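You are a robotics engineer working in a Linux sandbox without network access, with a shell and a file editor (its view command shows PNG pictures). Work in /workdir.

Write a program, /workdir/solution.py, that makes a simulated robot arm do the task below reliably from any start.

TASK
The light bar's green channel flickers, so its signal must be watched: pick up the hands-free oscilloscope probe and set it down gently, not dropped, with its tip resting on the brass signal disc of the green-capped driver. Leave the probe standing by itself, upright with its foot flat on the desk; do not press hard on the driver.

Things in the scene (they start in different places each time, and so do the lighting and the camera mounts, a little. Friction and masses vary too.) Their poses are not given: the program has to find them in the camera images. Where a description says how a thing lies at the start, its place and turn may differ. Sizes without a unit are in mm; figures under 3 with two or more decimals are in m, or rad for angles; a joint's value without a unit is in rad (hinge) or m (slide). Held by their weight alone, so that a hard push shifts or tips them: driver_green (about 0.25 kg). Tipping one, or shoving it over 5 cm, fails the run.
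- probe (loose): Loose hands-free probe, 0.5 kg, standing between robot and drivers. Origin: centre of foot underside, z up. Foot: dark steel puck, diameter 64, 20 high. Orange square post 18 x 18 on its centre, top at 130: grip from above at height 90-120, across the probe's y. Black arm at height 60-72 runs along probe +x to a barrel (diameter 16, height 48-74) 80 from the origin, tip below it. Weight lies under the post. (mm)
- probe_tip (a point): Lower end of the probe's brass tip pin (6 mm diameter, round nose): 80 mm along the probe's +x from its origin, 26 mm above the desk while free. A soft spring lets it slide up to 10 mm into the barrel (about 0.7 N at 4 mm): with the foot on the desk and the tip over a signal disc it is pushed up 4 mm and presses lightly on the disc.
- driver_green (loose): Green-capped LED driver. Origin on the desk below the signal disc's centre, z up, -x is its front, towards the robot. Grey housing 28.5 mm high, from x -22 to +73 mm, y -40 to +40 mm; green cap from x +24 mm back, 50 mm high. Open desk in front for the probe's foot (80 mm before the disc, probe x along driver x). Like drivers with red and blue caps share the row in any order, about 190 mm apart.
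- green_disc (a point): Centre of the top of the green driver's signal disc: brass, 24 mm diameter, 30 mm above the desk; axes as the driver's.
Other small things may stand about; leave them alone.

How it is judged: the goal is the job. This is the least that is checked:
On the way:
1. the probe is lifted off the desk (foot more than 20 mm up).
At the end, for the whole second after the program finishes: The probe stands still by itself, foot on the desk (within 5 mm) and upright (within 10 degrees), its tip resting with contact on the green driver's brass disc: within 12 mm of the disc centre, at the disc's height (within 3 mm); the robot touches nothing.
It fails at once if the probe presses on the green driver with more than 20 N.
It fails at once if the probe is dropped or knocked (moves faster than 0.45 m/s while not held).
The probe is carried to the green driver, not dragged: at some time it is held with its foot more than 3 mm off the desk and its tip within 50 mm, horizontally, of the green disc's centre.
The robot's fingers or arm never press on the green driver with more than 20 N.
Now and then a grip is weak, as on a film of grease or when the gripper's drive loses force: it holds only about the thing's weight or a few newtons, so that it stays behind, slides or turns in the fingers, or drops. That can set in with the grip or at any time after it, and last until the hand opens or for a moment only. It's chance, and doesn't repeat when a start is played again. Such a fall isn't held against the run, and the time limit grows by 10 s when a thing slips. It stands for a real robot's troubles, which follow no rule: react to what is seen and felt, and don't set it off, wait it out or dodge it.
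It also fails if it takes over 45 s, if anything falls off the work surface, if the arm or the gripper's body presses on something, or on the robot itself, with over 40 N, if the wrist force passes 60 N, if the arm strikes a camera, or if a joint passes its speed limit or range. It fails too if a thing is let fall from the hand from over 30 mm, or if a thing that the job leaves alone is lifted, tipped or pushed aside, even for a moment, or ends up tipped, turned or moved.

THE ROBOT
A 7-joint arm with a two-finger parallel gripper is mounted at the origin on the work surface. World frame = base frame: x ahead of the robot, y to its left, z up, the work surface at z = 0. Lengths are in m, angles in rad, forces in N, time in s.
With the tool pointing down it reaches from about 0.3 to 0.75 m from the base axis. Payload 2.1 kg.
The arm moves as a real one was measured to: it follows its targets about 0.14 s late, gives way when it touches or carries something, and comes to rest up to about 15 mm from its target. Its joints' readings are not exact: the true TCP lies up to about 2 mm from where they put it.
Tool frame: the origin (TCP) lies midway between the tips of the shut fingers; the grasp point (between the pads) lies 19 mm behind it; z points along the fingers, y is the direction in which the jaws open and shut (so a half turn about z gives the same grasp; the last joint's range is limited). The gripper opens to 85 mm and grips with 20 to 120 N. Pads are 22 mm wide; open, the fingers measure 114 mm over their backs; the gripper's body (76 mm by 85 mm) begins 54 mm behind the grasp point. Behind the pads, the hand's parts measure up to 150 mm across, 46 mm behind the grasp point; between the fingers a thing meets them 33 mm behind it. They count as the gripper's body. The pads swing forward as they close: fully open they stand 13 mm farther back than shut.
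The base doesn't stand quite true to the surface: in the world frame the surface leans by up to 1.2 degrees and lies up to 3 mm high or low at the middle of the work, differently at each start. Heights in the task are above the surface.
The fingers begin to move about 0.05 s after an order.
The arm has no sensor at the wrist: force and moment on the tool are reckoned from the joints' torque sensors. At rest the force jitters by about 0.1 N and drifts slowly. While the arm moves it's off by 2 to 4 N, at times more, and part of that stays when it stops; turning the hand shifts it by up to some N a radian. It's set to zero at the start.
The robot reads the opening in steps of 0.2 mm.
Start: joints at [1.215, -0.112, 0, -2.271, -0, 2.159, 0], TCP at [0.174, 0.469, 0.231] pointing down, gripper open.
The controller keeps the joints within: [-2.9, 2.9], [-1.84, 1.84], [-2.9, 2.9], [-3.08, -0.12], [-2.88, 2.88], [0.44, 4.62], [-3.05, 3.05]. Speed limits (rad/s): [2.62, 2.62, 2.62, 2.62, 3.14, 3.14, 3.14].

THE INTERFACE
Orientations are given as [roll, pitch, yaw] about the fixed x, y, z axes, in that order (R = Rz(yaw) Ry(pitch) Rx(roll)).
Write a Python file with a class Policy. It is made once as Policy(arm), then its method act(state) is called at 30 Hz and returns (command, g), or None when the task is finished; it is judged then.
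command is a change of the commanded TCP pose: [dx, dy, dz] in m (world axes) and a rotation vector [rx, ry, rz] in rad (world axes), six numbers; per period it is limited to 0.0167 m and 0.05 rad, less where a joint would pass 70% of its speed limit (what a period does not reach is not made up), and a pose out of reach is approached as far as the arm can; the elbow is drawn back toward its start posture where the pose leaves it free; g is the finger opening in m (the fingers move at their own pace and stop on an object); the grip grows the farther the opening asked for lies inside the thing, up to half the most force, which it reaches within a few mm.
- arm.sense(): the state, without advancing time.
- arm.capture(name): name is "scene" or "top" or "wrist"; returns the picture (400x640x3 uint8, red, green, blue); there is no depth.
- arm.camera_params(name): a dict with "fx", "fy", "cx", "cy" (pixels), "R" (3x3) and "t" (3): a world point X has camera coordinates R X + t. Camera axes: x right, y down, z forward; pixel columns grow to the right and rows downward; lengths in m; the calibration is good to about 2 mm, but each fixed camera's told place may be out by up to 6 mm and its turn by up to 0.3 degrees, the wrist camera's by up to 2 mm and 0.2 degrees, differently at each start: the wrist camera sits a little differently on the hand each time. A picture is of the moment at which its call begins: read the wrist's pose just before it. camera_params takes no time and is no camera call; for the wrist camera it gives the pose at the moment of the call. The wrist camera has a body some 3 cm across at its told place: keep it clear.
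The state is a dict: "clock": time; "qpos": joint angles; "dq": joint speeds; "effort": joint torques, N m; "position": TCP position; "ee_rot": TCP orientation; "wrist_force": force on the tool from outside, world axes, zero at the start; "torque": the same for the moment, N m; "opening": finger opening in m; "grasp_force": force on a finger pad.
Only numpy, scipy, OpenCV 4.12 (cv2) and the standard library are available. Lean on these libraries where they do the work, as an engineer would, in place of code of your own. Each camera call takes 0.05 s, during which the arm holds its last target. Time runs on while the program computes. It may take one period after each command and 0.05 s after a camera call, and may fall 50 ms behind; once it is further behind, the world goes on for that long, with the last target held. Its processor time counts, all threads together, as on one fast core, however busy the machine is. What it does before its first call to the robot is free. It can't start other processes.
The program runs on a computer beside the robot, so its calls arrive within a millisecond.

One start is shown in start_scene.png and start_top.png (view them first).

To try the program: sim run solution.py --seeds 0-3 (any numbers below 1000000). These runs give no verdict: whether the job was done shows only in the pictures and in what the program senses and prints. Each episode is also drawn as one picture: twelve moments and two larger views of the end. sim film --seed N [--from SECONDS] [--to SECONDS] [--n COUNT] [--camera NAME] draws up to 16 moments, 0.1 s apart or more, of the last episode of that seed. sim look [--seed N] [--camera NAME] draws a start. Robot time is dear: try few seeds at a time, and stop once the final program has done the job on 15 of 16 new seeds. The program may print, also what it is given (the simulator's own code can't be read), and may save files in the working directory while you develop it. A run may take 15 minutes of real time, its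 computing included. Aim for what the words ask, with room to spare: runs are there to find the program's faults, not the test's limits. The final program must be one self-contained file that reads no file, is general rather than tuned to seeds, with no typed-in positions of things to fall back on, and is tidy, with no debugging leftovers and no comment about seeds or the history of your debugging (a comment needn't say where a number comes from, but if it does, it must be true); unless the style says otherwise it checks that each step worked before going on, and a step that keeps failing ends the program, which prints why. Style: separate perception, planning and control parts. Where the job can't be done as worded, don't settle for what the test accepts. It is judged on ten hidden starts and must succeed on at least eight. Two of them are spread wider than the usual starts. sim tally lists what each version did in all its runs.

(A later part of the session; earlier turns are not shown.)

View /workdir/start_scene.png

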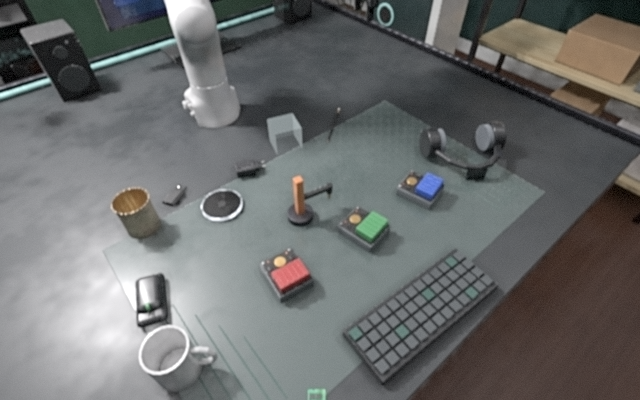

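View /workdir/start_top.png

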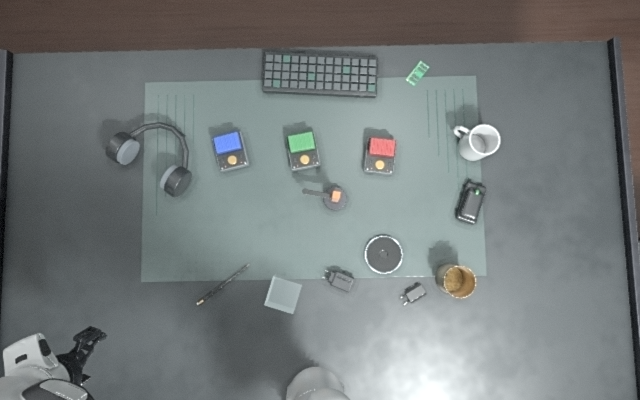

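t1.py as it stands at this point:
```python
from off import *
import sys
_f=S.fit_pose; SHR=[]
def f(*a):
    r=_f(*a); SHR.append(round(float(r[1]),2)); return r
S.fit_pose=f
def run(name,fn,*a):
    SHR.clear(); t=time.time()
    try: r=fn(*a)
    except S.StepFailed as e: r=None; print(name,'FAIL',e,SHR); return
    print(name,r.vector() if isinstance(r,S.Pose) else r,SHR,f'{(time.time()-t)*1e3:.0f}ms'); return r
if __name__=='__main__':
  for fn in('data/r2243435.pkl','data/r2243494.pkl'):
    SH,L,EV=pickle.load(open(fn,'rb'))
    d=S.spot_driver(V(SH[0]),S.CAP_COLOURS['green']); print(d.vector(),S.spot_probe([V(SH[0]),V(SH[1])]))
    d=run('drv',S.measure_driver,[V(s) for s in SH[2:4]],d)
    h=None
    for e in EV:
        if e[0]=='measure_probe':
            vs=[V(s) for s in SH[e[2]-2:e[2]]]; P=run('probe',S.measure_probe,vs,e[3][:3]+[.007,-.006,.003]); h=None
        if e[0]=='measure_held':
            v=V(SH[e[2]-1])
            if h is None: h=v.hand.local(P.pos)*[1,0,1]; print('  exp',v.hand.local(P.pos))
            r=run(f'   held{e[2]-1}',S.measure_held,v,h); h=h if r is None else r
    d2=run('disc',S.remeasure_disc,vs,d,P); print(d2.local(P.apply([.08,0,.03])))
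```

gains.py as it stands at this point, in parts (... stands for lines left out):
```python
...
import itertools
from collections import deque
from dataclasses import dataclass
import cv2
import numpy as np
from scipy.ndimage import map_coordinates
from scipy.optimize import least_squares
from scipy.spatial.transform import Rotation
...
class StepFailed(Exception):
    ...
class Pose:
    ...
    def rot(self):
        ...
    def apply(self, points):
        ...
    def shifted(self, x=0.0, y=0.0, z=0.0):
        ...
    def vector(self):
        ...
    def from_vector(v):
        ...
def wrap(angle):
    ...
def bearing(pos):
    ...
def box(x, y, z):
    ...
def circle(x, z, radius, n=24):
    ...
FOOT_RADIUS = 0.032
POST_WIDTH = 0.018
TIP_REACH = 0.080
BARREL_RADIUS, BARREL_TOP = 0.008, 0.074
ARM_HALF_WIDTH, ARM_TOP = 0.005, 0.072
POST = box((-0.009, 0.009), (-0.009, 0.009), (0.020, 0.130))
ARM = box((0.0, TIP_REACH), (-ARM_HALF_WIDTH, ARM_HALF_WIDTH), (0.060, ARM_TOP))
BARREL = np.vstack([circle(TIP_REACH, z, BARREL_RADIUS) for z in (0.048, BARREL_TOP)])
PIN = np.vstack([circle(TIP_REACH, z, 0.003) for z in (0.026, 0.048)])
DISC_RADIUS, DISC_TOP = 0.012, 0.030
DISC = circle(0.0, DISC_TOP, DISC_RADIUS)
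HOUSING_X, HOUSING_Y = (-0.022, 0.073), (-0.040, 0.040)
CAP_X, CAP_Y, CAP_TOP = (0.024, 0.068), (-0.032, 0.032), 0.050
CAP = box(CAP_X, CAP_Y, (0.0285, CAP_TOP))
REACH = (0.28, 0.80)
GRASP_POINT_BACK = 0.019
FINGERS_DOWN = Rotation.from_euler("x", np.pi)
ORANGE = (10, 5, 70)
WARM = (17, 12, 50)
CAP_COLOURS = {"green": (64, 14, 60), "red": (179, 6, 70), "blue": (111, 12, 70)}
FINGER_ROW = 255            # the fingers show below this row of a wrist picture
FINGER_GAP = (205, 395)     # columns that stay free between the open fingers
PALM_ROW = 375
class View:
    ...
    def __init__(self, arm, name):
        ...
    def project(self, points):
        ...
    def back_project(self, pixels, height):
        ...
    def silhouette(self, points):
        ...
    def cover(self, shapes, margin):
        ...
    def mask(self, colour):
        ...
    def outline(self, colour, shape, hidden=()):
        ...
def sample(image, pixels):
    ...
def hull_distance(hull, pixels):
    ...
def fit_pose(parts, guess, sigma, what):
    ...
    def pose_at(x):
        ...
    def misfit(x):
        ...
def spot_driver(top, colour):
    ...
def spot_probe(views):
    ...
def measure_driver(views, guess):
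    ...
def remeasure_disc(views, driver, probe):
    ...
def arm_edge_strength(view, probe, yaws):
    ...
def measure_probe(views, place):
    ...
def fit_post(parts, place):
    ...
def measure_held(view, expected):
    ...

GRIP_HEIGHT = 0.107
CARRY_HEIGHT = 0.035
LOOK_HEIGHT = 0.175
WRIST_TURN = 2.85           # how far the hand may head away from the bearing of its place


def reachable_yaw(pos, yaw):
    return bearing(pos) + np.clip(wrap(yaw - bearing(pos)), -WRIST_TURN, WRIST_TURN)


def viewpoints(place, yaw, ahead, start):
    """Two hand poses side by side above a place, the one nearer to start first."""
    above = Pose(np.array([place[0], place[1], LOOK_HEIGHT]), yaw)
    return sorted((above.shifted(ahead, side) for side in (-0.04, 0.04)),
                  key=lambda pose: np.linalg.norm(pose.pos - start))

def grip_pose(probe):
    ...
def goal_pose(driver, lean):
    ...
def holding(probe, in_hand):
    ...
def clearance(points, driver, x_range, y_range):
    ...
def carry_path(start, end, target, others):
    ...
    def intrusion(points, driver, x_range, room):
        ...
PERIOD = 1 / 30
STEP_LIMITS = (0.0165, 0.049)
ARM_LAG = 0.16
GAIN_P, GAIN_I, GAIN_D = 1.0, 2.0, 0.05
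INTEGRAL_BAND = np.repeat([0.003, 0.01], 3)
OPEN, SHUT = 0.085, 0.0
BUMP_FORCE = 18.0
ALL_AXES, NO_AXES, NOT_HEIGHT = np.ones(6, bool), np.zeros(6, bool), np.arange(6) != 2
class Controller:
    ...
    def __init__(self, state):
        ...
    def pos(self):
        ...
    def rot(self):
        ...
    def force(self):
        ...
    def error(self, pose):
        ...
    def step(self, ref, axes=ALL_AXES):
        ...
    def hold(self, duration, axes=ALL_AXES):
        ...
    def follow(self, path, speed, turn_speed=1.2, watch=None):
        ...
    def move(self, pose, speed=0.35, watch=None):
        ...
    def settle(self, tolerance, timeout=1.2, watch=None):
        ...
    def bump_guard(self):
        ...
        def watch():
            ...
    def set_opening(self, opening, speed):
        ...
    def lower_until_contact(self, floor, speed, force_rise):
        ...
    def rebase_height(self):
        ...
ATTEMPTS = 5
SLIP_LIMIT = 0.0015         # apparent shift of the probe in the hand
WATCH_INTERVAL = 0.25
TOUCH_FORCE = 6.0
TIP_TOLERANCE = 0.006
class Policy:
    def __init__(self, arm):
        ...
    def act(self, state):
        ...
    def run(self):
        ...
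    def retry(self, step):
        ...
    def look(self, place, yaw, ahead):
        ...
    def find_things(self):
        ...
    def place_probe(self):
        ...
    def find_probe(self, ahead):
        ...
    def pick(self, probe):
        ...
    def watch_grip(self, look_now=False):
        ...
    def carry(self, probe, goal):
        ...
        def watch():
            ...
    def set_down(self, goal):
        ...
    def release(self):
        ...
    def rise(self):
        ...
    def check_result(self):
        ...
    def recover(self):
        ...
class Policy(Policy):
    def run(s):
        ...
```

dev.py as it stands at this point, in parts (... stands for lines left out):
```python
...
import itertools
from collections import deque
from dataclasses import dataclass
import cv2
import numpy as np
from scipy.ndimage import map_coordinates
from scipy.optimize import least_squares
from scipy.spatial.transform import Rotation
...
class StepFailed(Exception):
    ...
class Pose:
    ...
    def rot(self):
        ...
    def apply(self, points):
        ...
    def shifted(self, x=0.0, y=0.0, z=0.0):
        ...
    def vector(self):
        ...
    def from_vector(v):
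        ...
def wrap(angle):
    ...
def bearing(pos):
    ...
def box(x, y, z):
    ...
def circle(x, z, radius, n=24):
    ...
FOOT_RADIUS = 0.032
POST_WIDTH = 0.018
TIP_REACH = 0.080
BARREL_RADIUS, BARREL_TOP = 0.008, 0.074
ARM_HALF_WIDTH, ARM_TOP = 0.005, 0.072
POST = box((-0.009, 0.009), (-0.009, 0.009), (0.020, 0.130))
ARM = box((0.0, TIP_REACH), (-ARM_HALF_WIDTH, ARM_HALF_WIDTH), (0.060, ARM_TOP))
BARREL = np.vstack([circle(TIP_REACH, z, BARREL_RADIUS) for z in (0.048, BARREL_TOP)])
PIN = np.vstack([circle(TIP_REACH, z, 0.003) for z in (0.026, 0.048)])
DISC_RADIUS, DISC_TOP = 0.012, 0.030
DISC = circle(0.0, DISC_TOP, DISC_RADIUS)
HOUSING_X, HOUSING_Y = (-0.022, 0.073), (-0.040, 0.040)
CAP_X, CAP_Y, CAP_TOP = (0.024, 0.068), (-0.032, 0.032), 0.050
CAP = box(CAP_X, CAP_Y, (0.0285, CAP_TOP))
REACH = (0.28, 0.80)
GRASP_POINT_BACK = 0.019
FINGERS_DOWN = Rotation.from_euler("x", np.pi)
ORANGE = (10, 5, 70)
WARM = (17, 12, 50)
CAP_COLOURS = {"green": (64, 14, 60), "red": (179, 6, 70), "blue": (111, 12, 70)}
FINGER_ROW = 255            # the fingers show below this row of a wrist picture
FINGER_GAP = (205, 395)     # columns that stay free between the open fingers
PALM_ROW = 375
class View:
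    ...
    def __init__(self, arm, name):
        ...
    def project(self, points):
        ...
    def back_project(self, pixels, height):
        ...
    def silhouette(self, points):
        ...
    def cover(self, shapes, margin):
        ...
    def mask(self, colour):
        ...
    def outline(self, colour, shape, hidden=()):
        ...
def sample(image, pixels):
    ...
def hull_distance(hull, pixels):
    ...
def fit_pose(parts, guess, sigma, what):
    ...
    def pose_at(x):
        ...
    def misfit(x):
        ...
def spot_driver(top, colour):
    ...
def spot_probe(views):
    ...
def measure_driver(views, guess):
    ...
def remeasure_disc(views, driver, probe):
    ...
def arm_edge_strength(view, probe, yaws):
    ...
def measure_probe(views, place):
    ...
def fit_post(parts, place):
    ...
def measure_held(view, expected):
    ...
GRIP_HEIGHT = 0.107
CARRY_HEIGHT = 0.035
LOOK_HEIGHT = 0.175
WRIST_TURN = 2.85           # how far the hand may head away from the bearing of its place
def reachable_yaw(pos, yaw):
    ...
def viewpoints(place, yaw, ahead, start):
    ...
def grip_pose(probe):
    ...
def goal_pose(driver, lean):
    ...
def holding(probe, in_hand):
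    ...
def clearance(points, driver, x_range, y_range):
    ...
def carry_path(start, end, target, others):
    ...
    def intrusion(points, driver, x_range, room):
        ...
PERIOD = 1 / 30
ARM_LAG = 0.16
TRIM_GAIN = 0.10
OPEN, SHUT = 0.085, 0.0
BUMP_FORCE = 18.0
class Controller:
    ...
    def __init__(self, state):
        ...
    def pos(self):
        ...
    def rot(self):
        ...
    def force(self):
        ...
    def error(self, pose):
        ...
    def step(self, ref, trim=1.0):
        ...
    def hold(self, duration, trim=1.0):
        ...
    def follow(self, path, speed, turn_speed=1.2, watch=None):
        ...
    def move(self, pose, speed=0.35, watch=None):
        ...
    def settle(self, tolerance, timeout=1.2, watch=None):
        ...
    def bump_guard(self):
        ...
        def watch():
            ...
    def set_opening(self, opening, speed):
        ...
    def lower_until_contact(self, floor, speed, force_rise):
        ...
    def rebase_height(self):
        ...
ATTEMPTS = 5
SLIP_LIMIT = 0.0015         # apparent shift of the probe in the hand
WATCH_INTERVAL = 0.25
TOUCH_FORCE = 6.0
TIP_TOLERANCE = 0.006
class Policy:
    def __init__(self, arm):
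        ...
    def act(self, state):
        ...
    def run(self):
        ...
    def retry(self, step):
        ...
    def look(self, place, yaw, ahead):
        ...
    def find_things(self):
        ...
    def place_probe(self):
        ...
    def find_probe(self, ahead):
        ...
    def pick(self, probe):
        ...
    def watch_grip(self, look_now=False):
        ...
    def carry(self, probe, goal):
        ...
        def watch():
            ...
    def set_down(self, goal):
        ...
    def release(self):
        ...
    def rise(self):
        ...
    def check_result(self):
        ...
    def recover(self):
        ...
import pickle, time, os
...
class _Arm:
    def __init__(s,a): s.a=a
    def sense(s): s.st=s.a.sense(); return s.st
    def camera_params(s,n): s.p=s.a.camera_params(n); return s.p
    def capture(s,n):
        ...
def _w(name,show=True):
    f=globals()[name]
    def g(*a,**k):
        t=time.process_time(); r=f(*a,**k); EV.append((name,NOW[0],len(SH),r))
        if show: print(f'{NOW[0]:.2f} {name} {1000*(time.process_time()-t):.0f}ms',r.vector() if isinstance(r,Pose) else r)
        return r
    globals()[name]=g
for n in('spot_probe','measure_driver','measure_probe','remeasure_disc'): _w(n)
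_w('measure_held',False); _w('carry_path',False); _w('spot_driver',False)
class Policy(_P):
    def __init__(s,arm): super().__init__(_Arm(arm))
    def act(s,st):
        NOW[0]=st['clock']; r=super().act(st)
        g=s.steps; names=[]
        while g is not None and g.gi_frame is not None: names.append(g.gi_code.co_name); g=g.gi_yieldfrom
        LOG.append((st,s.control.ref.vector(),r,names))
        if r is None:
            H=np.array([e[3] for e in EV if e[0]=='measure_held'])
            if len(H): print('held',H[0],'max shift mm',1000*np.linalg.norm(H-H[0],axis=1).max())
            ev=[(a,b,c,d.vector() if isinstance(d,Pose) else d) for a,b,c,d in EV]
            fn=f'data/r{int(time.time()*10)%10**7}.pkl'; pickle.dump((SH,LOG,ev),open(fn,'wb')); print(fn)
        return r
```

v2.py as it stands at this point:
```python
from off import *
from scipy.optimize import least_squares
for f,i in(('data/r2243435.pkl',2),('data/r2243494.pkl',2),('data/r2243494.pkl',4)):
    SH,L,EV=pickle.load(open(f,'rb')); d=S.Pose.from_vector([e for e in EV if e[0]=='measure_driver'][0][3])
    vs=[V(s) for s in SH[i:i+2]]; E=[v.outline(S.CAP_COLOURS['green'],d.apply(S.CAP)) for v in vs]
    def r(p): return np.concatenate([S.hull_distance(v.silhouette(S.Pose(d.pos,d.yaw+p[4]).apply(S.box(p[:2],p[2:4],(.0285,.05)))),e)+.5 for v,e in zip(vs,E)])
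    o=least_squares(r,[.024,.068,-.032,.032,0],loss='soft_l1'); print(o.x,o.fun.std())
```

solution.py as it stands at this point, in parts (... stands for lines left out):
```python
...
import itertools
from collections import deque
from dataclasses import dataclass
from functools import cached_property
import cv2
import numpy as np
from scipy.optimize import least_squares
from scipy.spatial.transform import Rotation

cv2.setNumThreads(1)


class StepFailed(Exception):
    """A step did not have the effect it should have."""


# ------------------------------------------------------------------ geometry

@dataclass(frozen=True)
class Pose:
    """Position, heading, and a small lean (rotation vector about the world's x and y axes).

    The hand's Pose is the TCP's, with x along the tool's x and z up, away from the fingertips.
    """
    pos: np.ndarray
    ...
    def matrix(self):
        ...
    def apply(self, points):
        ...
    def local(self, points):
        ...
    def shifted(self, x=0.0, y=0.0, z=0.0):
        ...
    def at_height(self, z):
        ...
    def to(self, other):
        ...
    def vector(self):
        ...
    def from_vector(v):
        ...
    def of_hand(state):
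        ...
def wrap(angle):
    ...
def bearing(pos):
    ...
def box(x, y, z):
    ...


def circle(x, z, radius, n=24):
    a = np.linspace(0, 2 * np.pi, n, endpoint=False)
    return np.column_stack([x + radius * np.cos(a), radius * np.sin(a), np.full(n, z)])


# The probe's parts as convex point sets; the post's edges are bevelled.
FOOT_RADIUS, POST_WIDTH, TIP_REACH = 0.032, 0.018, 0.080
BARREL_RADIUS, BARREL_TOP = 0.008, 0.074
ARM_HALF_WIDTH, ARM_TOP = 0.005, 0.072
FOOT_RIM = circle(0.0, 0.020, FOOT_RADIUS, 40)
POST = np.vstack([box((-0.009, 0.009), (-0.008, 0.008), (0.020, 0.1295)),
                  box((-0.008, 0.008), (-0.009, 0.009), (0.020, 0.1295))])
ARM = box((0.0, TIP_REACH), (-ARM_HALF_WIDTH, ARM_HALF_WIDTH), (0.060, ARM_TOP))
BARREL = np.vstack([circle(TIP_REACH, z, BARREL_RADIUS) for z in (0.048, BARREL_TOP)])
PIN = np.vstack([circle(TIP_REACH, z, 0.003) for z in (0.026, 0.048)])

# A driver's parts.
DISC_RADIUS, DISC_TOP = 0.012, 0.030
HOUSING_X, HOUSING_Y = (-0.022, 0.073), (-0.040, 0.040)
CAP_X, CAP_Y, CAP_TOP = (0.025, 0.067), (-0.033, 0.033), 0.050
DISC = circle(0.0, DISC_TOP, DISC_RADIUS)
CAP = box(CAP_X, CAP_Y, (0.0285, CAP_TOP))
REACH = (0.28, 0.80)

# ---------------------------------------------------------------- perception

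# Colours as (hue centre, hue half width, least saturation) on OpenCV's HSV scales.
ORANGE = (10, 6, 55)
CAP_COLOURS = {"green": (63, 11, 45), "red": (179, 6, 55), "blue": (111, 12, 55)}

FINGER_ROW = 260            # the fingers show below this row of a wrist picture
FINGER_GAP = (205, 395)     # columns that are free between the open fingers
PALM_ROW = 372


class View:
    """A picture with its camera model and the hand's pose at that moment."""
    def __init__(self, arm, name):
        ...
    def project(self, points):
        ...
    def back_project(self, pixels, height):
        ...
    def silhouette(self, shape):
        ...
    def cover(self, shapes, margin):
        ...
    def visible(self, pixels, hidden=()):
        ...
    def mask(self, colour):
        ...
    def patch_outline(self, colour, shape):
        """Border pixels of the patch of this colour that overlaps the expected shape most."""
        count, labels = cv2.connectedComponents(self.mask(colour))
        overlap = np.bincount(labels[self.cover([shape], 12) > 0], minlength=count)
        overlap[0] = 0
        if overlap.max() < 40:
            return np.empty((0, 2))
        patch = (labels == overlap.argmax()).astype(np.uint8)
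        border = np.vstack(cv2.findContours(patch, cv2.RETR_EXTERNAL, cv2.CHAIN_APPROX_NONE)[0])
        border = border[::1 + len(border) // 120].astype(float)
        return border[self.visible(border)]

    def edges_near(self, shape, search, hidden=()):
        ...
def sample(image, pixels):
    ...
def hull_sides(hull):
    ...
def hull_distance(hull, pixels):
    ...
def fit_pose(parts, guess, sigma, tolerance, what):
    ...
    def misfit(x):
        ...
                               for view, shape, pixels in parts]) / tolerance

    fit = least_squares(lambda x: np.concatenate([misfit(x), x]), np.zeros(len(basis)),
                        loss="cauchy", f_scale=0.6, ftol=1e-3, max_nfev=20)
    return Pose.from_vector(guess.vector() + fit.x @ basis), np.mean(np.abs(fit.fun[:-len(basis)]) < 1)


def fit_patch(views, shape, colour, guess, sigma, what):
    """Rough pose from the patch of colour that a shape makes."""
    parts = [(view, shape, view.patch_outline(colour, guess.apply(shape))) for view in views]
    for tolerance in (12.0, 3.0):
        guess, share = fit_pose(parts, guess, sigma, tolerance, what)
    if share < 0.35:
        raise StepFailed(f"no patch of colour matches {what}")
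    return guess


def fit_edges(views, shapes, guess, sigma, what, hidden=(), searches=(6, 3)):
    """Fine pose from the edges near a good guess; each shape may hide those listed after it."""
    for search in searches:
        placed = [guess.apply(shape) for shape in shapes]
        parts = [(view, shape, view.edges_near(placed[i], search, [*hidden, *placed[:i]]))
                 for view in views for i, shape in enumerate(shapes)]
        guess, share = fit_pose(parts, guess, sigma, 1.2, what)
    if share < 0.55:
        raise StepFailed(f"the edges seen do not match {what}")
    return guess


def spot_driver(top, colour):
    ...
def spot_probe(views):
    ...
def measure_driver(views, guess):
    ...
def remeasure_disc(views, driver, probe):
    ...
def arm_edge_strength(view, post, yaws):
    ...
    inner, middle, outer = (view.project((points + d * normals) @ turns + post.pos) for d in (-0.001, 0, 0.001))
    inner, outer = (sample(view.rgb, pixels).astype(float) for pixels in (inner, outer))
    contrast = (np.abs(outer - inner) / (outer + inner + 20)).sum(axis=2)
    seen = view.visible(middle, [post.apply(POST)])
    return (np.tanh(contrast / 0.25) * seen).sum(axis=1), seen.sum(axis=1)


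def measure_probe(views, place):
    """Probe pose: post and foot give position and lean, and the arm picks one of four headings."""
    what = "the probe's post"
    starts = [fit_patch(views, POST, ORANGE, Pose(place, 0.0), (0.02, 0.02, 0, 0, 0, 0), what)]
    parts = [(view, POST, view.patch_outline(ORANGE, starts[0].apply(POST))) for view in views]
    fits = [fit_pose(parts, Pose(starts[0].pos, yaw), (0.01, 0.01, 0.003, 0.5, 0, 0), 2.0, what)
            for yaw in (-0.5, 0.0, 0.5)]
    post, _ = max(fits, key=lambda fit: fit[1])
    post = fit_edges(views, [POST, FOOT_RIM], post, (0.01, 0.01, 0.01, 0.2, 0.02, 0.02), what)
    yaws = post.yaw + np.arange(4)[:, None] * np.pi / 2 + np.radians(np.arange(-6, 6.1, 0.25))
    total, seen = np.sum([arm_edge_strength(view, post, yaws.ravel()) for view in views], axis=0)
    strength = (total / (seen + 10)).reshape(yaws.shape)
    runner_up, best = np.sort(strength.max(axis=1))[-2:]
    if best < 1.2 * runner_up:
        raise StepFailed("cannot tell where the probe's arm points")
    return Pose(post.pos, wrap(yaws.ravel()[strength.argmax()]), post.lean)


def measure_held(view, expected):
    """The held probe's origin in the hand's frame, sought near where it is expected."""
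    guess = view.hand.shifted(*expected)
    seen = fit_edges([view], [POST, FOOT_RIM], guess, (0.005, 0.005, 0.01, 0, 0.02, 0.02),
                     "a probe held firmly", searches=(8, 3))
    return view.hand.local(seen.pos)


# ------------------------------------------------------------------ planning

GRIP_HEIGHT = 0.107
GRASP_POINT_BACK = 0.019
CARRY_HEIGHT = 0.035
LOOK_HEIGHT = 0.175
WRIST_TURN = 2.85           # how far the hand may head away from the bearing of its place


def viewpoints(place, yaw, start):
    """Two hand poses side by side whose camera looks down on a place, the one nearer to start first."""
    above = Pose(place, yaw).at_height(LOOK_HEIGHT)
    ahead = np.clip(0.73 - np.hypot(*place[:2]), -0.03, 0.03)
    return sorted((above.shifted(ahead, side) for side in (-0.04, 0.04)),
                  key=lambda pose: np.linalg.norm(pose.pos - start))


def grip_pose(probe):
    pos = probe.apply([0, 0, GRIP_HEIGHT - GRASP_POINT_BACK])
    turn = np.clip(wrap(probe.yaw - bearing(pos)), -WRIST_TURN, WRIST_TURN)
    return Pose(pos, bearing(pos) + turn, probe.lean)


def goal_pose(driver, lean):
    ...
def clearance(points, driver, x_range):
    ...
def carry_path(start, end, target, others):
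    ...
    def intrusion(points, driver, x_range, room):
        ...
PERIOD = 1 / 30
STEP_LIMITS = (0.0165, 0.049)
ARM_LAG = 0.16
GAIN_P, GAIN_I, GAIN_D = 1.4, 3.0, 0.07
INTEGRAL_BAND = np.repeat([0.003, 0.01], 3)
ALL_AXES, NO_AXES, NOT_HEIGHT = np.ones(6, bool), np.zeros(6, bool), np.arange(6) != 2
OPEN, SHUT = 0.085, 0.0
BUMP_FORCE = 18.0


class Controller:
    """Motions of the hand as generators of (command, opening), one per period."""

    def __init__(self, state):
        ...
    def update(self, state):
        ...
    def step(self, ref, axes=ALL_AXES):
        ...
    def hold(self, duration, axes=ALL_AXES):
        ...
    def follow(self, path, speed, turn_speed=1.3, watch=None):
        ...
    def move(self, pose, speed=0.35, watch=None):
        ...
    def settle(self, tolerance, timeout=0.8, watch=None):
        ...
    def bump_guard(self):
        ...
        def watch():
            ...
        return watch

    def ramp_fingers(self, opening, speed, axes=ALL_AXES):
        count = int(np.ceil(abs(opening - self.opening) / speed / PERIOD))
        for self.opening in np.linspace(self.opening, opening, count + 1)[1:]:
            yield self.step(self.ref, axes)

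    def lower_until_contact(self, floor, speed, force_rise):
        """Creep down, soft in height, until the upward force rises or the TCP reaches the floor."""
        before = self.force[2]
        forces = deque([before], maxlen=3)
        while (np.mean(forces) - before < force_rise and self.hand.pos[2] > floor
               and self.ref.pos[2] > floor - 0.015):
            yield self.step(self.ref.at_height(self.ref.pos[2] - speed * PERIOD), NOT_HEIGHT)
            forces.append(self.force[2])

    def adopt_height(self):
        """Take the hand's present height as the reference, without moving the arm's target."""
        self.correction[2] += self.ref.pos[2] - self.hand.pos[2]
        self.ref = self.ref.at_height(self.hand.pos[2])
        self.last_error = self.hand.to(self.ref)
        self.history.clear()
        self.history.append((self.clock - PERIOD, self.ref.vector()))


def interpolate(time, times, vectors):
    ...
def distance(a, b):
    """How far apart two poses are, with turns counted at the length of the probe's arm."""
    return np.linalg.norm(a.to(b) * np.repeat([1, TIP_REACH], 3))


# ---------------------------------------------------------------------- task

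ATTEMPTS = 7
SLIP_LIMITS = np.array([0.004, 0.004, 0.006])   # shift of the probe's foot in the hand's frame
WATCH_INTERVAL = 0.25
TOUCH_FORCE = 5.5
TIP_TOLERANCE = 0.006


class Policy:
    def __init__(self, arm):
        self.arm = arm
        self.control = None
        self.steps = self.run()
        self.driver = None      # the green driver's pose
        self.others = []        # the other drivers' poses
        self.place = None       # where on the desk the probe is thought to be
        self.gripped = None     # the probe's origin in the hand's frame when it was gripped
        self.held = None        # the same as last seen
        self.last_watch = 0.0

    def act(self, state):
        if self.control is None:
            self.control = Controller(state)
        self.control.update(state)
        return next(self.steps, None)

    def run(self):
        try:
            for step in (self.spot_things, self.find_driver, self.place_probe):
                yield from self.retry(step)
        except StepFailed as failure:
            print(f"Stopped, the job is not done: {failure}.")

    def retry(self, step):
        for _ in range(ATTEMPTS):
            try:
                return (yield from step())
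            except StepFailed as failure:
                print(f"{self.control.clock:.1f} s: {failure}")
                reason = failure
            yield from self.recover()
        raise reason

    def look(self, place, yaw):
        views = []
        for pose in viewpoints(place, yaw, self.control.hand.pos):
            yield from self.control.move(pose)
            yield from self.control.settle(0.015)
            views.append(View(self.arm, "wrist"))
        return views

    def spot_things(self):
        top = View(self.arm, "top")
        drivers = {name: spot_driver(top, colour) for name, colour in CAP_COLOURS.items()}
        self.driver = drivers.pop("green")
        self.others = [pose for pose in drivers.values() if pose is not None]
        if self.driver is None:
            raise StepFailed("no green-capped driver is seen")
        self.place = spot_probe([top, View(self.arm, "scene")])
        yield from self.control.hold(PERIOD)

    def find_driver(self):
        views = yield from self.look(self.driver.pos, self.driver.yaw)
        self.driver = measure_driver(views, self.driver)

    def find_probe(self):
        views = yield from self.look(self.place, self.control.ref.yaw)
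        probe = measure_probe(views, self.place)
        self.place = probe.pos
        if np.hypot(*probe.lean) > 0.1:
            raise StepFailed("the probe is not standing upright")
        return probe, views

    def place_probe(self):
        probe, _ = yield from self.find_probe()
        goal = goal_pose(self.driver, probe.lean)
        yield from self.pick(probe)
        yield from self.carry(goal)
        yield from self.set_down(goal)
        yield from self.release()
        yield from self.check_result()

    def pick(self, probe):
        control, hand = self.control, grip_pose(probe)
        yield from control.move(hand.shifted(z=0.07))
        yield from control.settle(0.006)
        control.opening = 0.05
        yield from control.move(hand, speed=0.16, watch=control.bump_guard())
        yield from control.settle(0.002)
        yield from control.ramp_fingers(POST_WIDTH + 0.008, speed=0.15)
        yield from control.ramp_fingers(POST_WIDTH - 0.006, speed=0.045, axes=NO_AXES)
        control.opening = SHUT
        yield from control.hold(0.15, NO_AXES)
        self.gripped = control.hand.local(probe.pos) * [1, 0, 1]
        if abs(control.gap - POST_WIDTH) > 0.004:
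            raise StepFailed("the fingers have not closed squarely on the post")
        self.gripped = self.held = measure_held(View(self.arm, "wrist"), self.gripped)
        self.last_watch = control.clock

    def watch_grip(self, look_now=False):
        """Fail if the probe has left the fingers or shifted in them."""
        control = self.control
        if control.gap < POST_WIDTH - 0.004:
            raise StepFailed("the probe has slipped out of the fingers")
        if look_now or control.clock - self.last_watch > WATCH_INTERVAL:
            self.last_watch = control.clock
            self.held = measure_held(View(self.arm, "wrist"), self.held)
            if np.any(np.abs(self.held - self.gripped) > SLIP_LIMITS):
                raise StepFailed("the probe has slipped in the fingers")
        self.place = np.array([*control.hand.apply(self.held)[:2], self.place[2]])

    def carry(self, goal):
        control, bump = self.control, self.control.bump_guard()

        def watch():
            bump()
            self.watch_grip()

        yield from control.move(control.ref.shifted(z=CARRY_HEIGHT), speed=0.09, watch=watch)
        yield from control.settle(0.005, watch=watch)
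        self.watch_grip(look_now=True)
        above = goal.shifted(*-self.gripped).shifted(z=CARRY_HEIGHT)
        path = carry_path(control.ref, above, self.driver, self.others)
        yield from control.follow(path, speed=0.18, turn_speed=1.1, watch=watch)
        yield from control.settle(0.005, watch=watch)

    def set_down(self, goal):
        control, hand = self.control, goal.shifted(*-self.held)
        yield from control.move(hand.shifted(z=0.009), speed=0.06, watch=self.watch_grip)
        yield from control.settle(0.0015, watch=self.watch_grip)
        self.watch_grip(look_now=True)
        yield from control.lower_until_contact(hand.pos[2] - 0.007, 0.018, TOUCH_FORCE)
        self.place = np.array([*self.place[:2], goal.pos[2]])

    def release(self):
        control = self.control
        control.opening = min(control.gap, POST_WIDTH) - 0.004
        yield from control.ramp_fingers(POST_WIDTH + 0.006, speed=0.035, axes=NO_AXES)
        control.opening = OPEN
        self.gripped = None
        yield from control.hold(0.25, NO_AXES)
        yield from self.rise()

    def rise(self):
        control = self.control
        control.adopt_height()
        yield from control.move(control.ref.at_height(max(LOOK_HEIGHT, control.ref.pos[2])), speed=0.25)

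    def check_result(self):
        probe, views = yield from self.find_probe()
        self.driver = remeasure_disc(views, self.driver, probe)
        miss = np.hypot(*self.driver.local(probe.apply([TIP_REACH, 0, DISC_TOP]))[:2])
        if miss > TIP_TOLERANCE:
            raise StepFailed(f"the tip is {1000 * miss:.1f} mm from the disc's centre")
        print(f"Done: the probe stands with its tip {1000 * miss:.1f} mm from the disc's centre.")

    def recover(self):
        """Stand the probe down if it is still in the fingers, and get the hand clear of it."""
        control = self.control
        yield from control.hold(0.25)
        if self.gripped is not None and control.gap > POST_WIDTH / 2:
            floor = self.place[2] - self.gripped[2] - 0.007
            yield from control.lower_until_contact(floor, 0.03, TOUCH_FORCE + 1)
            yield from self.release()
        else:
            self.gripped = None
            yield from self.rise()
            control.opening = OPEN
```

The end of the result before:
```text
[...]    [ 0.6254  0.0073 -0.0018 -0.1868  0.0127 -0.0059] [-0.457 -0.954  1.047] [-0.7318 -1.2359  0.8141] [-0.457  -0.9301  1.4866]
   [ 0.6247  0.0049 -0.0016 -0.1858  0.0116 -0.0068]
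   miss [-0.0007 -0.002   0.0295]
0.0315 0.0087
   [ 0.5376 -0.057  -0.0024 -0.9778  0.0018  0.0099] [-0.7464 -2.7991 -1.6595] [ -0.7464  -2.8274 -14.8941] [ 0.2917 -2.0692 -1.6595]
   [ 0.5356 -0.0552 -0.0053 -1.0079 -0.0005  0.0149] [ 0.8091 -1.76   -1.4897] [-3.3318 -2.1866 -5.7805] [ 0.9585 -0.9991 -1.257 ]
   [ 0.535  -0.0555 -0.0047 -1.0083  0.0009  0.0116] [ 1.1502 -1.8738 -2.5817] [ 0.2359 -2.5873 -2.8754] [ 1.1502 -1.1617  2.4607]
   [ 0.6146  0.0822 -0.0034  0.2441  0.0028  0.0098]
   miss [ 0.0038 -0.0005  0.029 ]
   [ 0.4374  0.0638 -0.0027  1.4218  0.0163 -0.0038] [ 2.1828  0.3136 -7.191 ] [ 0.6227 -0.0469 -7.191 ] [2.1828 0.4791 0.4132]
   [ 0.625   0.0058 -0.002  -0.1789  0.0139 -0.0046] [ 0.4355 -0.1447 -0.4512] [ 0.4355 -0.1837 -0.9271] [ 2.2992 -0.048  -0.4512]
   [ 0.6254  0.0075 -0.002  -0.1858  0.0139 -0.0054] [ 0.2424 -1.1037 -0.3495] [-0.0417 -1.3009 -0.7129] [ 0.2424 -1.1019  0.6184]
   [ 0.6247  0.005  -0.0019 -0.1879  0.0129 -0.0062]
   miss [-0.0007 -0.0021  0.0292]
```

```bash
cd /workdir; python3 - <<'E'
s=open('solution.py').read()
s=s.replace("""FOOT_RIM = circle(0.0, 0.020, FOOT_RADIUS, 40)
POST = np.vstack([box((-0.009, 0.009), (-0.008, 0.008), (0.020, 0.1295)),
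                  box((-0.008, 0.008), (-0.009, 0.009), (0.020, 0.1295))])
""","""FOOT_RIM = circle(0.0, 0.020, 0.0312, 40)
POST_TOP = box((-0.0084, 0.0084), (-0.0084, 0.0084), [0.1297])
POST = np.vstack([box((-0.0088, 0.0088), (-0.0078, 0.0078), (0.020, 0.1295)),
                  box((-0.0078, 0.0078), (-0.0088, 0.0088), (0.020, 0.1295))])
""").replace("the post's edges are bevelled","post and foot look smaller by their bevels").replace("[POST, FOOT_RIM]","[POST_TOP, POST, FOOT_RIM]")
open('solution.py','w').write(s)
E
python3 t1.py | awk '!/held/ || NR%3==0 || /held(9|15|14|44) /'; python3 -c "
from t1 import *
SH,L,EV=pickle.load(open('data/r2243494.pkl','rb')); run('slid',S.measure_held,V(SH[45]),np.array([0,0,-.092]))"
```

```text
[0.6823 0.1099 0.     0.2026 0.     0.    ] [ 0.54  -0.054  0.   ]
drv [ 0.6897  0.1003 -0.0032  0.2418  0.      0.    ] [1.0, 1.0, 1.0, 1.0, 1.0] 44ms
probe [ 0.5375 -0.0571 -0.0012 -1.0013  0.0009  0.0086] [1.0, 0.63, 0.62, 0.95, 0.95, 0.84, 0.9] 103ms
  exp [-0.0011 -0.0015 -0.0893]
   held7 [-0.0025 -0.0026 -0.0885] [0.72, 0.92] 46ms
   held9 [-0.0021 -0.0023 -0.1029] [0.54, 0.87] 31ms
probe [ 0.5357 -0.0554 -0.0023 -1.0016 -0.0035  0.008 ] [0.96, 0.65, 0.53, 0.79, 0.79, 0.75, 0.83] 114ms
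  exp [ 0.0004 -0.0004 -0.0917]
   held13 [ 0.0007 -0.0017 -0.0955] [0.71, 0.9] 20ms
   held14 [ 0.0006 -0.002  -0.0925] [0.77, 0.93] 21ms
   held15 [-0.0049 -0.0014 -0.0941] [0.46, 0.65] 34ms
probe [ 0.535  -0.0558 -0.0023 -1.0008 -0.0032  0.0066] [0.96, 0.65, 0.78, 0.78, 0.78, 0.77, 0.84] 88ms
  exp [-0.0002 -0.0006 -0.0915]
   held19 [ 0.0003 -0.0019 -0.0944] [0.71, 0.83] 27ms
   held22 [-0.0004 -0.0023 -0.0904] [0.78, 0.92] 28ms
   held25 [-0.0004 -0.0024 -0.0906] [0.75, 0.91] 31ms
   held28 [-0.0005 -0.0023 -0.0901] [0.7, 0.92] 30ms
   held31 [-0.0012 -0.0016 -0.0879] [0.66, 0.77] 26ms
   held34 [-0.0004 -0.0012 -0.0901] [0.69, 0.78] 21ms
   held37 [-0.0003 -0.0012 -0.0908] [0.72, 0.8] 21ms
   held40 [-0.0003 -0.0012 -0.0908] [0.7, 0.8] 22ms
   held43 [-0.0004 -0.0012 -0.0894] [0.7, 0.77] 27ms
   held44 [-0.0004 -0.0012 -0.0906] [0.7, 0.79] 30ms
   held46 [-0.0004 -0.0012 -0.0908] [0.71, 0.81] 21ms
probe [ 0.6145  0.082  -0.0028  0.226   0.0013  0.0101] [1.0, 0.9, 0.48, 0.85, 0.85, 0.89, 0.95] 97ms
disc [ 0.6888  0.1011 -0.0032  0.2418  0.      0.    ] [1.0, 1.0] 13ms
[ 0.0036 -0.002   0.0296]
[ 0.7089 -0.0094  0.     -0.2067  0.      0.    ] [0.444 0.066 0.   ]
drv [ 0.7046 -0.0092 -0.0007 -0.1975  0.      0.    ] [1.0, 1.0, 1.0, 1.0, 1.0] 37ms
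probe [ 0.4375  0.0637 -0.0015  1.4249  0.0142 -0.006 ] [1.0, 0.78, 0.67, 0.68, 0.68, 0.82, 0.91] 90ms
  exp [ 0.0012  0.0006 -0.0909]
   held9 [ 0.0027  0.     -0.0967] [0.7, 0.84] 23ms
   held10 [ 0.0025  0.0001 -0.0967] [0.69, 0.85] 22ms
   held13 [ 0.0024 -0.0003 -0.096 ] [0.61, 0.83] 29ms
   held14 [ 0.0024 -0.0003 -0.0959] [0.58, 0.83] 22ms
   held15 [ 0.0024 -0.0003 -0.0961] [0.59, 0.82] 21ms
   held16 [ 0.0024 -0.0003 -0.0961] [0.55, 0.86] 30ms
   held19 [ 0.0025  0.0003 -0.0969] [0.61, 0.89] 29ms
   held22 [ 0.0015 -0.0001 -0.0917] [0.63, 0.8] 25ms
   held25 [ 0.0016  0.0003 -0.0906] [0.77, 0.87] 21ms
   held28 [ 0.0015  0.0004 -0.0903] [0.68, 0.83] 28ms
   held31 [ 0.0015  0.0003 -0.0905] [0.67, 0.85] 21ms
   held34 [ 0.0015  0.0003 -0.0904] [0.67, 0.85] 23ms
   held37 [ 0.0016  0.0003 -0.0905] [0.67, 0.82] 20ms
probe [ 0.6252  0.0056 -0.001  -0.1777  0.011  -0.0069] [1.0, 0.75, 0.66, 0.66, 0.67, 0.78, 0.9] 91ms
  exp [-0.0011 -0.0017 -0.089 ]
   held43 [-0.0012 -0.0002 -0.0887] [0.69, 0.83] 24ms
   held44 [ 0.0003 -0.     -0.0878] [0.64, 0.82] 28ms
probe [ 0.6255  0.0074 -0.001  -0.1883  0.0123 -0.0078] [1.0, 0.7, 0.63, 0.63, 0.63, 0.85, 0.91] 91ms
  exp [-0.0003 -0.0032 -0.0899]
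   held50 [-0.0008 -0.0011 -0.0891] [0.79, 0.92] 23ms
   held53 [-0.0011 -0.0011 -0.0885] [0.72, 0.86] 22ms
   held56 [-0.0009 -0.0011 -0.089 ] [0.71, 0.85] 19ms
   held59 [-0.0008 -0.0012 -0.089 ] [0.73, 0.86] 25ms
   held62 [-0.0009 -0.001  -0.0893] [0.72, 0.89] 19ms
   held65 [-0.0008 -0.0011 -0.089 ] [0.78, 0.87] 19ms
probe [ 0.6247  0.005  -0.0011 -0.1913  0.0116 -0.0085] [1.0, 0.83, 0.7, 0.7, 0.7, 0.82, 0.9] 82ms
disc [ 0.7042 -0.0085 -0.0007 -0.1975  0.      0.    ] [1.0, 0.99] 10ms
[-0.0008 -0.0023  0.0302]
slid [-0.0015 -0.0003 -0.0971] [0.45, 0.72] 30ms
```

```bash
cd /workdir; python3 - <<'E'
s=open('solution.py').read()
def rep(a,b):
    global s
    assert s.count(a)==1,a
    s=s.replace(a,b)
def between(a,b,new):
    global s
    i=s.index(a); j=s.index(b,i) if b else len(s); s=s[:i]+new+s[j:]
rep('''    """A step did not have the effect it should have."""
''','''    """A step did not have the effect it should have."""


class GaveUp(Exception):
    """A step kept failing."""
''')
rep("self.cover([shape], 12) > 0","self.cover([shape], 50) > 0")
rep('"""Border pixels of the patch of this colour that overlaps the expected shape most."""','"""Border pixels of the largest patch of this colour around where a shape is expected."""')
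rep("each shape may hide those listed after it.","a shape may hide those listed after it.")
between("def fit_patch(","def fit_edges(",'''def fit_patch(views, shape, colour, guess, sigma, what):
    """Rough pose from the patch of colour that a shape makes."""
    parts = [(view, shape, view.patch_outline(colour, guess.apply(shape))) for view in views]
    for tolerance in (40.0, 10.0, 3.0):
        guess, share = fit_pose(parts, guess, sigma, tolerance, what)
    if share < 0.3:
        raise StepFailed(f"no patch of colour matches {what}")
    return guess


''')
rep('''    starts = [fit_patch(views, POST, ORANGE, Pose(place, 0.0), (0.02, 0.02, 0, 0, 0, 0), what)]
    parts = [(view, POST, view.patch_outline(ORANGE, starts[0].apply(POST))) for view in views]
    fits = [fit_pose(parts, Pose(starts[0].pos, yaw),''','''    rough = fit_patch(views, POST, ORANGE, Pose(place, 0.0), (0.03, 0.03, 0, 0, 0, 0), what)
    parts = [(view, POST, view.patch_outline(ORANGE, rough.apply(POST))) for view in views]
    fits = [fit_pose(parts, Pose(rough.pos, yaw),''')
between("def measure_held(","# ------------------------------------------------------------------ planning",'''class HeldProbe:
    """Follows the probe in the fingers, given the view just after the grip and its expected offset."""

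    def __init__(self, view, expected):
        self.offset = expected      # the probe's origin in the hand's frame
        probe = self.locate(view)
        self.first_offset = self.offset
        far_half = box(np.linspace(0.001, 0.007, 6), np.linspace(-0.006, 0.006, 8), [POST_TOP[0, 2]])
        self.top_pixels = view.project(probe.apply(far_half))[:, None]
        self.first_top = self.top_share(view)

    def locate(self, view):
        probe = fit_edges([view], [POST_TOP, POST, FOOT_RIM], view.hand.shifted(*self.offset),
                          (0.005, 0.005, 0, 0, 0.02, 0.02), "a firmly held probe", searches=(7, 3))
        self.offset = view.hand.local(probe.pos)
        return probe

    def top_share(self, view):
        """How much of where the post's top was still looks like it: orange, or white with glare."""
        post = (view.mask(ORANGE) > 0) | (view.hsv[..., 2] > GLARE)
        return sample(post.astype(np.uint8), self.top_pixels).mean()

    def check(self, view):
        if self.top_share(view) < 0.45 * self.first_top:
            raise StepFailed("the probe has slid down in the fingers")
        self.locate(view)
        if np.linalg.norm(self.offset - self.first_offset) > SWING_LIMIT:
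            raise StepFailed("the probe has shifted in the fingers")


''')
rep('''FINGER_ROW = 260 ''','''GLARE = 215                 # brightness above which a surface may lose its colour
SWING_LIMIT = 0.005         # how far the held probe's foot may move in the hand's frame

FINGER_ROW = 260 ''')
rep('''def viewpoints(''','''def reachable_yaw(pos, yaw):
    return bearing(pos) + np.clip(wrap(yaw - bearing(pos)), -WRIST_TURN, WRIST_TURN)


def viewpoints(''')
rep("above = Pose(place, yaw).at","above = Pose(place, reachable_yaw(place, yaw)).at")
rep('''    turn = np.clip(wrap(probe.yaw - bearing(pos)), -WRIST_TURN, WRIST_TURN)
    return Pose(pos, bearing(pos) + turn, probe.lean)''','''    return Pose(pos, reachable_yaw(pos, probe.yaw), probe.lean)''')
between("    def lower_until_contact","    def adopt_height",'''    def lower_until_contact(self, floor, speed):
        """Creep down, soft in height, until something bears the hand or the TCP reaches the floor."""
        before = self.force[2]
        forces, heights = deque(maxlen=3), deque(maxlen=4)
        while self.hand.pos[2] > floor and self.ref.pos[2] > floor - 0.015:
            yield self.step(self.ref.at_height(self.ref.pos[2] - speed * PERIOD), NOT_HEIGHT)
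            forces.append(self.force[2])
            heights.append(self.hand.pos[2])
            stalled = heights[0] - heights[-1] < 1.5 * speed * PERIOD
            if np.mean(forces) - before > (TOUCH_FORCE if stalled else 2 * TOUCH_FORCE):
                return

''')
rep("BUMP_FORCE = 18.0","TOUCH_FORCE, BUMP_FORCE = 5.5, 18.0")
between("ATTEMPTS = 7",None,'''ATTEMPTS = 7
WATCH_INTERVAL = 0.25
HOVER_HEIGHT = 0.010
OVERTRAVEL = 0.007          # how far below the desk's measured height contact is sought
TIP_TOLERANCE = 0.006


class Policy:
    def __init__(self, arm):
        self.arm = arm
        self.control = None
        self.steps = self.run()
        self.driver = None      # the green driver's pose
        self.others = []        # the other drivers' poses
        self.place = None       # where on the desk the probe is thought to be
        self.held = None        # the HeldProbe while there is one
        self.delivered = False  # whether the probe has been carried to the driver
        self.last_watch = 0.0

    def act(self, state):
        if self.control is None:
            self.control = Controller(state)
        self.control.update(state)
        return next(self.steps, None)

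    def run(self):
        try:
            yield from self.spot_things()
            yield from self.find_driver()
            for attempt in itertools.count():
                probe, views = yield from self.find_probe()
                if self.delivered and self.is_done(probe, views):
                    return
                if attempt == ATTEMPTS:
                    raise GaveUp(f"the probe is not in place after {ATTEMPTS} attempts")
                yield from self.transfer(probe)
        except (GaveUp, StepFailed) as failure:
            print(f"Stopped without confirming the job: {failure}.")

    def report(self, message):
        print(f"{self.control.clock:.1f} s: {message}")

    # Looking

    def spot_things(self):
        for _ in range(3):
            try:
                top = View(self.arm, "top")
                drivers = {name: spot_driver(top, colour) for name, colour in CAP_COLOURS.items()}
                self.driver = drivers.pop("green")
                self.others = [pose for pose in drivers.values() if pose is not None]
                if self.driver is None:
                    raise StepFailed("no green-capped driver is seen")
                self.place = spot_probe([top, View(self.arm, "scene")])
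                return
            except StepFailed as failure:
                self.report(failure)
                yield from self.control.hold(0.2)
        raise GaveUp("the fixed cameras do not show both probe and green driver")

    def observe(self, place, yaw, measure, what):
        """Measure something from two wrist views, turning the hand for a new look if that fails."""
        for turn in (0.0, 0.6, -0.6):
            try:
                views = []
                for pose in viewpoints(place, yaw + turn, self.control.hand.pos):
                    yield from self.control.move(pose)
                    yield from self.control.settle(0.015)
                    views.append(View(self.arm, "wrist"))
                return measure(views), views
            except StepFailed as failure:
                self.report(failure)
        raise GaveUp(f"{what} cannot be made out from above")

    def find_driver(self):
        self.driver, _ = yield from self.observe(self.driver.pos, self.driver.yaw,
                                                 lambda views: measure_driver(views, self.driver), "the green driver")
        self.place[2] = self.driver.pos[2]

    def find_probe(self):
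        probe, views = yield from self.observe(self.place, self.control.ref.yaw,
                                               lambda views: measure_probe(views, self.place), "a standing probe")
        self.place = probe.pos
        return probe, views

    def is_done(self, probe, views):
        """Whether the probe stands flat on the desk with its tip well within the disc."""
        try:
            self.driver = remeasure_disc(views, self.driver, probe)
        except StepFailed as failure:
            self.report(f"{failure}, so its earlier place is used")
        tip = self.driver.local(probe.apply([TIP_REACH, 0, DISC_TOP]))
        miss = np.hypot(*tip[:2])
        flat = np.hypot(*probe.lean) < 0.06 and abs(tip[2] - DISC_TOP) < 0.008
        done = flat and miss < TIP_TOLERANCE
        self.report(f"{'done' if done else 'not done'}: the probe {'stands' if flat else 'does not stand'} flat, "
                    f"its tip {1000 * miss:.1f} mm from the disc's centre")
        return done

    def watch_grip(self, look_now=False):
        """Fail if the probe has left the fingers or moved in them."""
        control = self.control
        if control.gap < POST_WIDTH - 0.004:
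            raise StepFailed("the probe has slipped out of the fingers")
        if look_now or control.clock - self.last_watch > WATCH_INTERVAL:
            self.last_watch = control.clock
            self.held.check(View(self.arm, "wrist"))
        self.place = np.array([*control.hand.apply(self.held.offset)[:2], self.place[2]])

    # Handling

    def transfer(self, probe):
        """One attempt to move the probe; it ends with the probe standing free and the hand above it."""
        goal = goal_pose(self.driver, probe.lean)
        try:
            yield from self.pick(probe)
            yield from self.carry(goal)
            yield from self.set_down(goal)
        except StepFailed as failure:
            self.report(failure)
            yield from self.abandon()
        yield from self.withdraw()

    def pick(self, probe):
        control, hand = self.control, grip_pose(probe)
        yield from control.move(hand.shifted(z=0.07))
        yield from control.settle(0.006)
        control.opening = 0.05
        yield from control.move(hand, speed=0.16, watch=control.bump_guard())
        yield from control.settle(0.002)
        yield from control.ramp_fingers(POST_WIDTH + 0.008, speed=0.15)
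        yield from control.ramp_fingers(POST_WIDTH - 0.006, speed=0.045, axes=NO_AXES)
        control.opening = SHUT
        yield from control.hold(0.15, NO_AXES)
        if abs(control.gap - POST_WIDTH) > 0.004:
            raise StepFailed("the fingers have not closed squarely on the post")
        self.held = HeldProbe(View(self.arm, "wrist"), control.hand.local(probe.pos) * [1, 0, 1])
        self.last_watch = control.clock

    def carry(self, goal):
        control, bump = self.control, self.control.bump_guard()

        def watch():
            bump()
            self.watch_grip()

        yield from control.move(control.ref.shifted(z=CARRY_HEIGHT), speed=0.09, watch=watch)
        yield from control.settle(0.005, watch=watch)
        self.watch_grip(look_now=True)
        above = goal.shifted(*-self.held.offset).shifted(z=CARRY_HEIGHT)
        path = carry_path(control.ref, above, self.driver, self.others)
        yield from control.follow(path, speed=0.18, turn_speed=1.1, watch=watch)
        yield from control.settle(0.005, watch=watch)
        self.watch_grip(look_now=True)
        self.delivered = True
        self.place[2] = goal.pos[2]

    def set_down(self, goal):
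        control, hand = self.control, goal.shifted(*-self.held.offset)
        yield from control.move(hand.shifted(z=HOVER_HEIGHT), speed=0.06, watch=self.watch_grip)
        yield from control.settle(0.0015, watch=self.watch_grip)
        yield from control.lower_until_contact(hand.pos[2] - OVERTRAVEL, speed=0.018)

    def abandon(self):
        """Stop, and stand the probe down where it is if it is still in the fingers."""
        control = self.control
        yield from control.hold(0.25)
        if self.held and control.gap > POST_WIDTH / 2:
            yield from control.lower_until_contact(self.place[2] - self.held.offset[2] - OVERTRAVEL, speed=0.03)

    def withdraw(self):
        """Let go and rise; fingers that shut on nothing open only above the post."""
        control = self.control
        self.held = None
        if control.gap > POST_WIDTH / 2:
            control.opening = control.gap - 0.004
            yield from control.ramp_fingers(control.gap + 0.006, speed=0.035, axes=NO_AXES)
            control.opening = OPEN
            yield from control.hold(0.25, NO_AXES)
        control.adopt_height()
        yield from control.move(control.ref.at_height(LOOK_HEIGHT), speed=0.25)
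        control.opening = OPEN
''')
rep("yield from control.ramp_fingers(control.gap + 0.006,","yield from control.ramp_fingers(min(control.gap + 0.006, OPEN),")
open('solution.py','w').write(s)
w=open('wrap.txt').read()
w=w.replace("_w('measure_held',False); ","""_ts=HeldProbe.top_share
def _t(s,v):
    r=_ts(s,v); EV.append(('measure_held',NOW[0],len(SH),np.r_[s.offset,r/1000])); return r
HeldProbe.top_share=_t
_fe=fit_pose; SHR={}
def fit_pose(*a):
    r=_fe(*a); SHR['last']=r[1]; return r
_fe2=fit_edges
def fit_edges(*a,**k):
    try: return _fe2(*a,**k)
    finally: SHR[a[4]]=round(float(min(SHR.get(a[4],1),SHR['last'])),2)
""").replace("'max shift mm',1000*np.linalg.norm(H-H[0],axis=1).max())","'range',1000*H.min(0),1000*H.max(0),SHR)")
open('wrap.txt','w').write(w)
E
cat > t3.py <<'E'
from t1 import *
for fn in('data/r2243435.pkl','data/r2243494.pkl'):
    SH,L,EV=pickle.load(open(fn,'rb'))
    for e in EV:
        if e[0]=='measure_probe':
            vs=[V(s) for s in SH[e[2]-2:e[2]]]
            for d in([.04,0,.005],[-.03,.04,-.006]): P=run('probe',S.measure_probe,vs,e[3][:3]+d)
            h=None
        if e[0]=='measure_held':
            v=V(SH[e[2]-1])
            if h is None: h=S.HeldProbe(v,v.hand.local(P.pos)*[1,0,1])
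            try: h.check(v); print(e[2]-1,f'{h.top_share(v):.2f}',(h.offset[:2]*1e3).round(1),end=' ')
            except S.StepFailed as x: print(e[2]-1,x)
E
python3 t3.py
```

```text
probe [ 0.5376 -0.0573 -0.0012 -1.001  -0.0003  0.0084] [1.0, 1.0, 0.64, 0.62, 0.94, 0.95, 0.84, 0.91] 151ms
probe [ 0.5376 -0.0572 -0.0011 -1.     -0.      0.0079] [1.0, 0.99, 0.58, 0.61, 0.95, 0.94, 0.84, 0.9] 150ms
6 1.00 [-2.5 -2.7] 7 1.00 [-2.9 -2.8] 8 1.00 [-1.9 -2.4] 9 the probe has slid down in the fingers
probe [ 0.5357 -0.0554 -0.0023 -1.0007 -0.0039  0.0078] [1.0, 0.95, 0.63, 0.52, 0.79, 0.79, 0.75, 0.83] 163ms
probe [ 0.5356 -0.0555 -0.0023 -0.9991 -0.0047  0.0079] [1.0, 0.94, 0.58, 0.53, 0.79, 0.79, 0.75, 0.84] 137ms
12 1.00 [ 0.5 -2.2] 13 1.00 [ 0.5 -2.2] 14 0.92 [-0. -2.] 15 the probe has slid down in the fingers
probe [ 0.535  -0.0559 -0.0023 -1.0046 -0.0034  0.0066] [1.0, 0.95, 0.63, 0.78, 0.78, 0.78, 0.77, 0.84] 151ms
probe [ 0.535  -0.0558 -0.0023 -1.003  -0.0033  0.0066] [1.0, 0.95, 0.61, 0.78, 0.78, 0.78, 0.77, 0.84] 137ms
18 1.00 [ 0.2 -2.2] 19 1.00 [ 0.1 -2.2] 20 1.00 [ 0.  -2.3] 21 1.00 [-0.1 -2.4] 22 1.00 [-0.2 -2.4] 23 1.00 [-0.2 -2.4] 24 1.00 [-0.2 -2.4] 25 1.00 [-0.2 -2.4] 26 1.00 [-0.1 -2.4] 27 1.00 [-0.2 -2.4] 28 1.00 [-0.2 -2.5] 29 1.00 [-0.2 -2.5] 30 1.00 [-0.3 -2.3] 31 1.00 [-0.3 -1.2] 32 1.00 [-0.2 -1.2] 33 1.00 [-0.1 -1.2] 34 1.00 [-0.3 -1.2] 35 1.00 [-0.2 -1.2] 36 1.00 [-0.2 -1.2] 37 1.00 [-0.2 -1.2] 38 1.00 [ 0.  -1.2] 39 1.00 [-0.2 -1.2] 40 1.00 [-0.2 -1.2] 41 1.00 [-0.2 -1.2] 42 1.00 [-0.2 -1.2] 43 1.00 [-0.  -1.2] 44 1.00 [-0.2 -1.2] 45 1.00 [-0.2 -1.2] 46 1.00 [-0.2 -1.2] 47 1.00 [-0.  -1.2] 48 1.00 [-0.  -1.2] probe [ 0.6145  0.082  -0.0028  0.2297  0.0012  0.0101] [1.0, 1.0, 0.89, 0.47, 0.86, 0.85, 0.89, 0.95] 134ms
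probe [ 0.6145  0.082  -0.0028  0.2277  0.0013  0.0103] [1.0, 1.0, 0.74, 0.49, 0.86, 0.86, 0.9, 0.95] 134ms
probe [ 0.4375  0.0637 -0.0015  1.4256  0.0142 -0.0063] [1.0, 1.0, 0.69, 0.67, 0.68, 0.68, 0.82, 0.91] 89ms
probe [ 0.4375  0.0637 -0.0015  1.4246  0.0142 -0.0061] [1.0, 0.99, 0.75, 0.67, 0.68, 0.68, 0.82, 0.9] 86ms
8 1.00 [2.  0.1] 9 1.00 [ 1.7 -0.2] 10 1.00 [2.1 0. ] 11 1.00 [2.1 0.3] 12 1.00 [2.  0.5] 13 1.00 [1.7 0.5] 14 1.00 [1.6 0.4] 15 1.00 [1.6 0.3] 16 1.00 [1.5 0.5] 17 1.00 [1.8 0.5] 18 1.00 [1.6 0.4] 19 1.00 [1.7 0.3] 20 1.00 [1.5 0.3] 21 0.90 [1.8 0.2] 22 0.88 [ 1.4 -0.1] 23 0.90 [1.6 0.1] 24 0.94 [1.5 0.2] 25 0.90 [1.6 0.2] 26 0.85 [1.5 0.4] 27 0.83 [1.6 0.4] 28 0.83 [1.7 0.4] 29 0.83 [1.1 0.3] 30 0.83 [1.6 0.3] 31 0.83 [1.6 0.3] 32 0.83 [1.3 0.3] 33 0.83 [1.6 0.4] 34 0.83 [1.3 0.4] 35 0.83 [1.7 0.3] 36 0.83 [1.2 0.4] 37 0.83 [1.7 0.3] 38 0.83 [1.3 0.4] 39 0.83 [1.7 0.3] probe [ 0.6252  0.0056 -0.0011 -0.1787  0.0111 -0.0073] [1.0, 1.0, 0.68, 0.64, 0.66, 0.66, 0.78, 0.9] 85ms
probe [ 0.6252  0.0057 -0.001  -0.1797  0.0113 -0.007 ] [1.0, 1.0, 0.75, 0.62, 0.61, 0.61, 0.77, 0.91] 93ms
42 1.00 [-1.2 -0.1] 43 1.00 [-1.2 -0.1] 44 1.00 [ 0.4 -0. ] probe [ 0.6255  0.0074 -0.001  -0.1887  0.0123 -0.0078] [1.0, 1.0, 0.66, 0.63, 0.63, 0.63, 0.85, 0.91] 88ms
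probe [ 0.6255  0.0074 -0.001  -0.1871  0.0119 -0.0078] [1.0, 1.0, 0.78, 0.63, 0.65, 0.64, 0.84, 0.91] 97ms
48 1.00 [-0.7 -1.1] 49 1.00 [-0.7 -1.1] 50 1.00 [-0.7 -1. ] 51 1.00 [-0.7 -1.2] 52 1.00 [-0.5 -1.1] 53 1.00 [-0.8 -1.1] 54 1.00 [-0.6 -1. ] 55 1.00 [-0.8 -1.1] 56 1.00 [-0.5 -1.1] 57 1.00 [-0.7 -1.1] 58 1.00 [-0.5 -1. ] 59 1.00 [-0.6 -1.2] 60 1.00 [-0.6 -1.2] 61 1.00 [-0.8 -1.1] 62 1.00 [-0.8 -1. ] 63 1.00 [-0.8 -1. ] 64 1.00 [-0.8 -0.9] 65 1.00 [-0.7 -1.1] 66 1.00 [-0.8 -1. ] probe [ 0.6247  0.0049 -0.0011 -0.1884  0.0116 -0.0088] [1.0, 1.0, 0.8, 0.69, 0.69, 0.69, 0.82, 0.9] 85ms
probe [ 0.6247  0.0049 -0.0011 -0.1907  0.0109 -0.0088] [1.0, 1.0, 0.77, 0.69, 0.68, 0.69, 0.82, 0.9] 81ms
```

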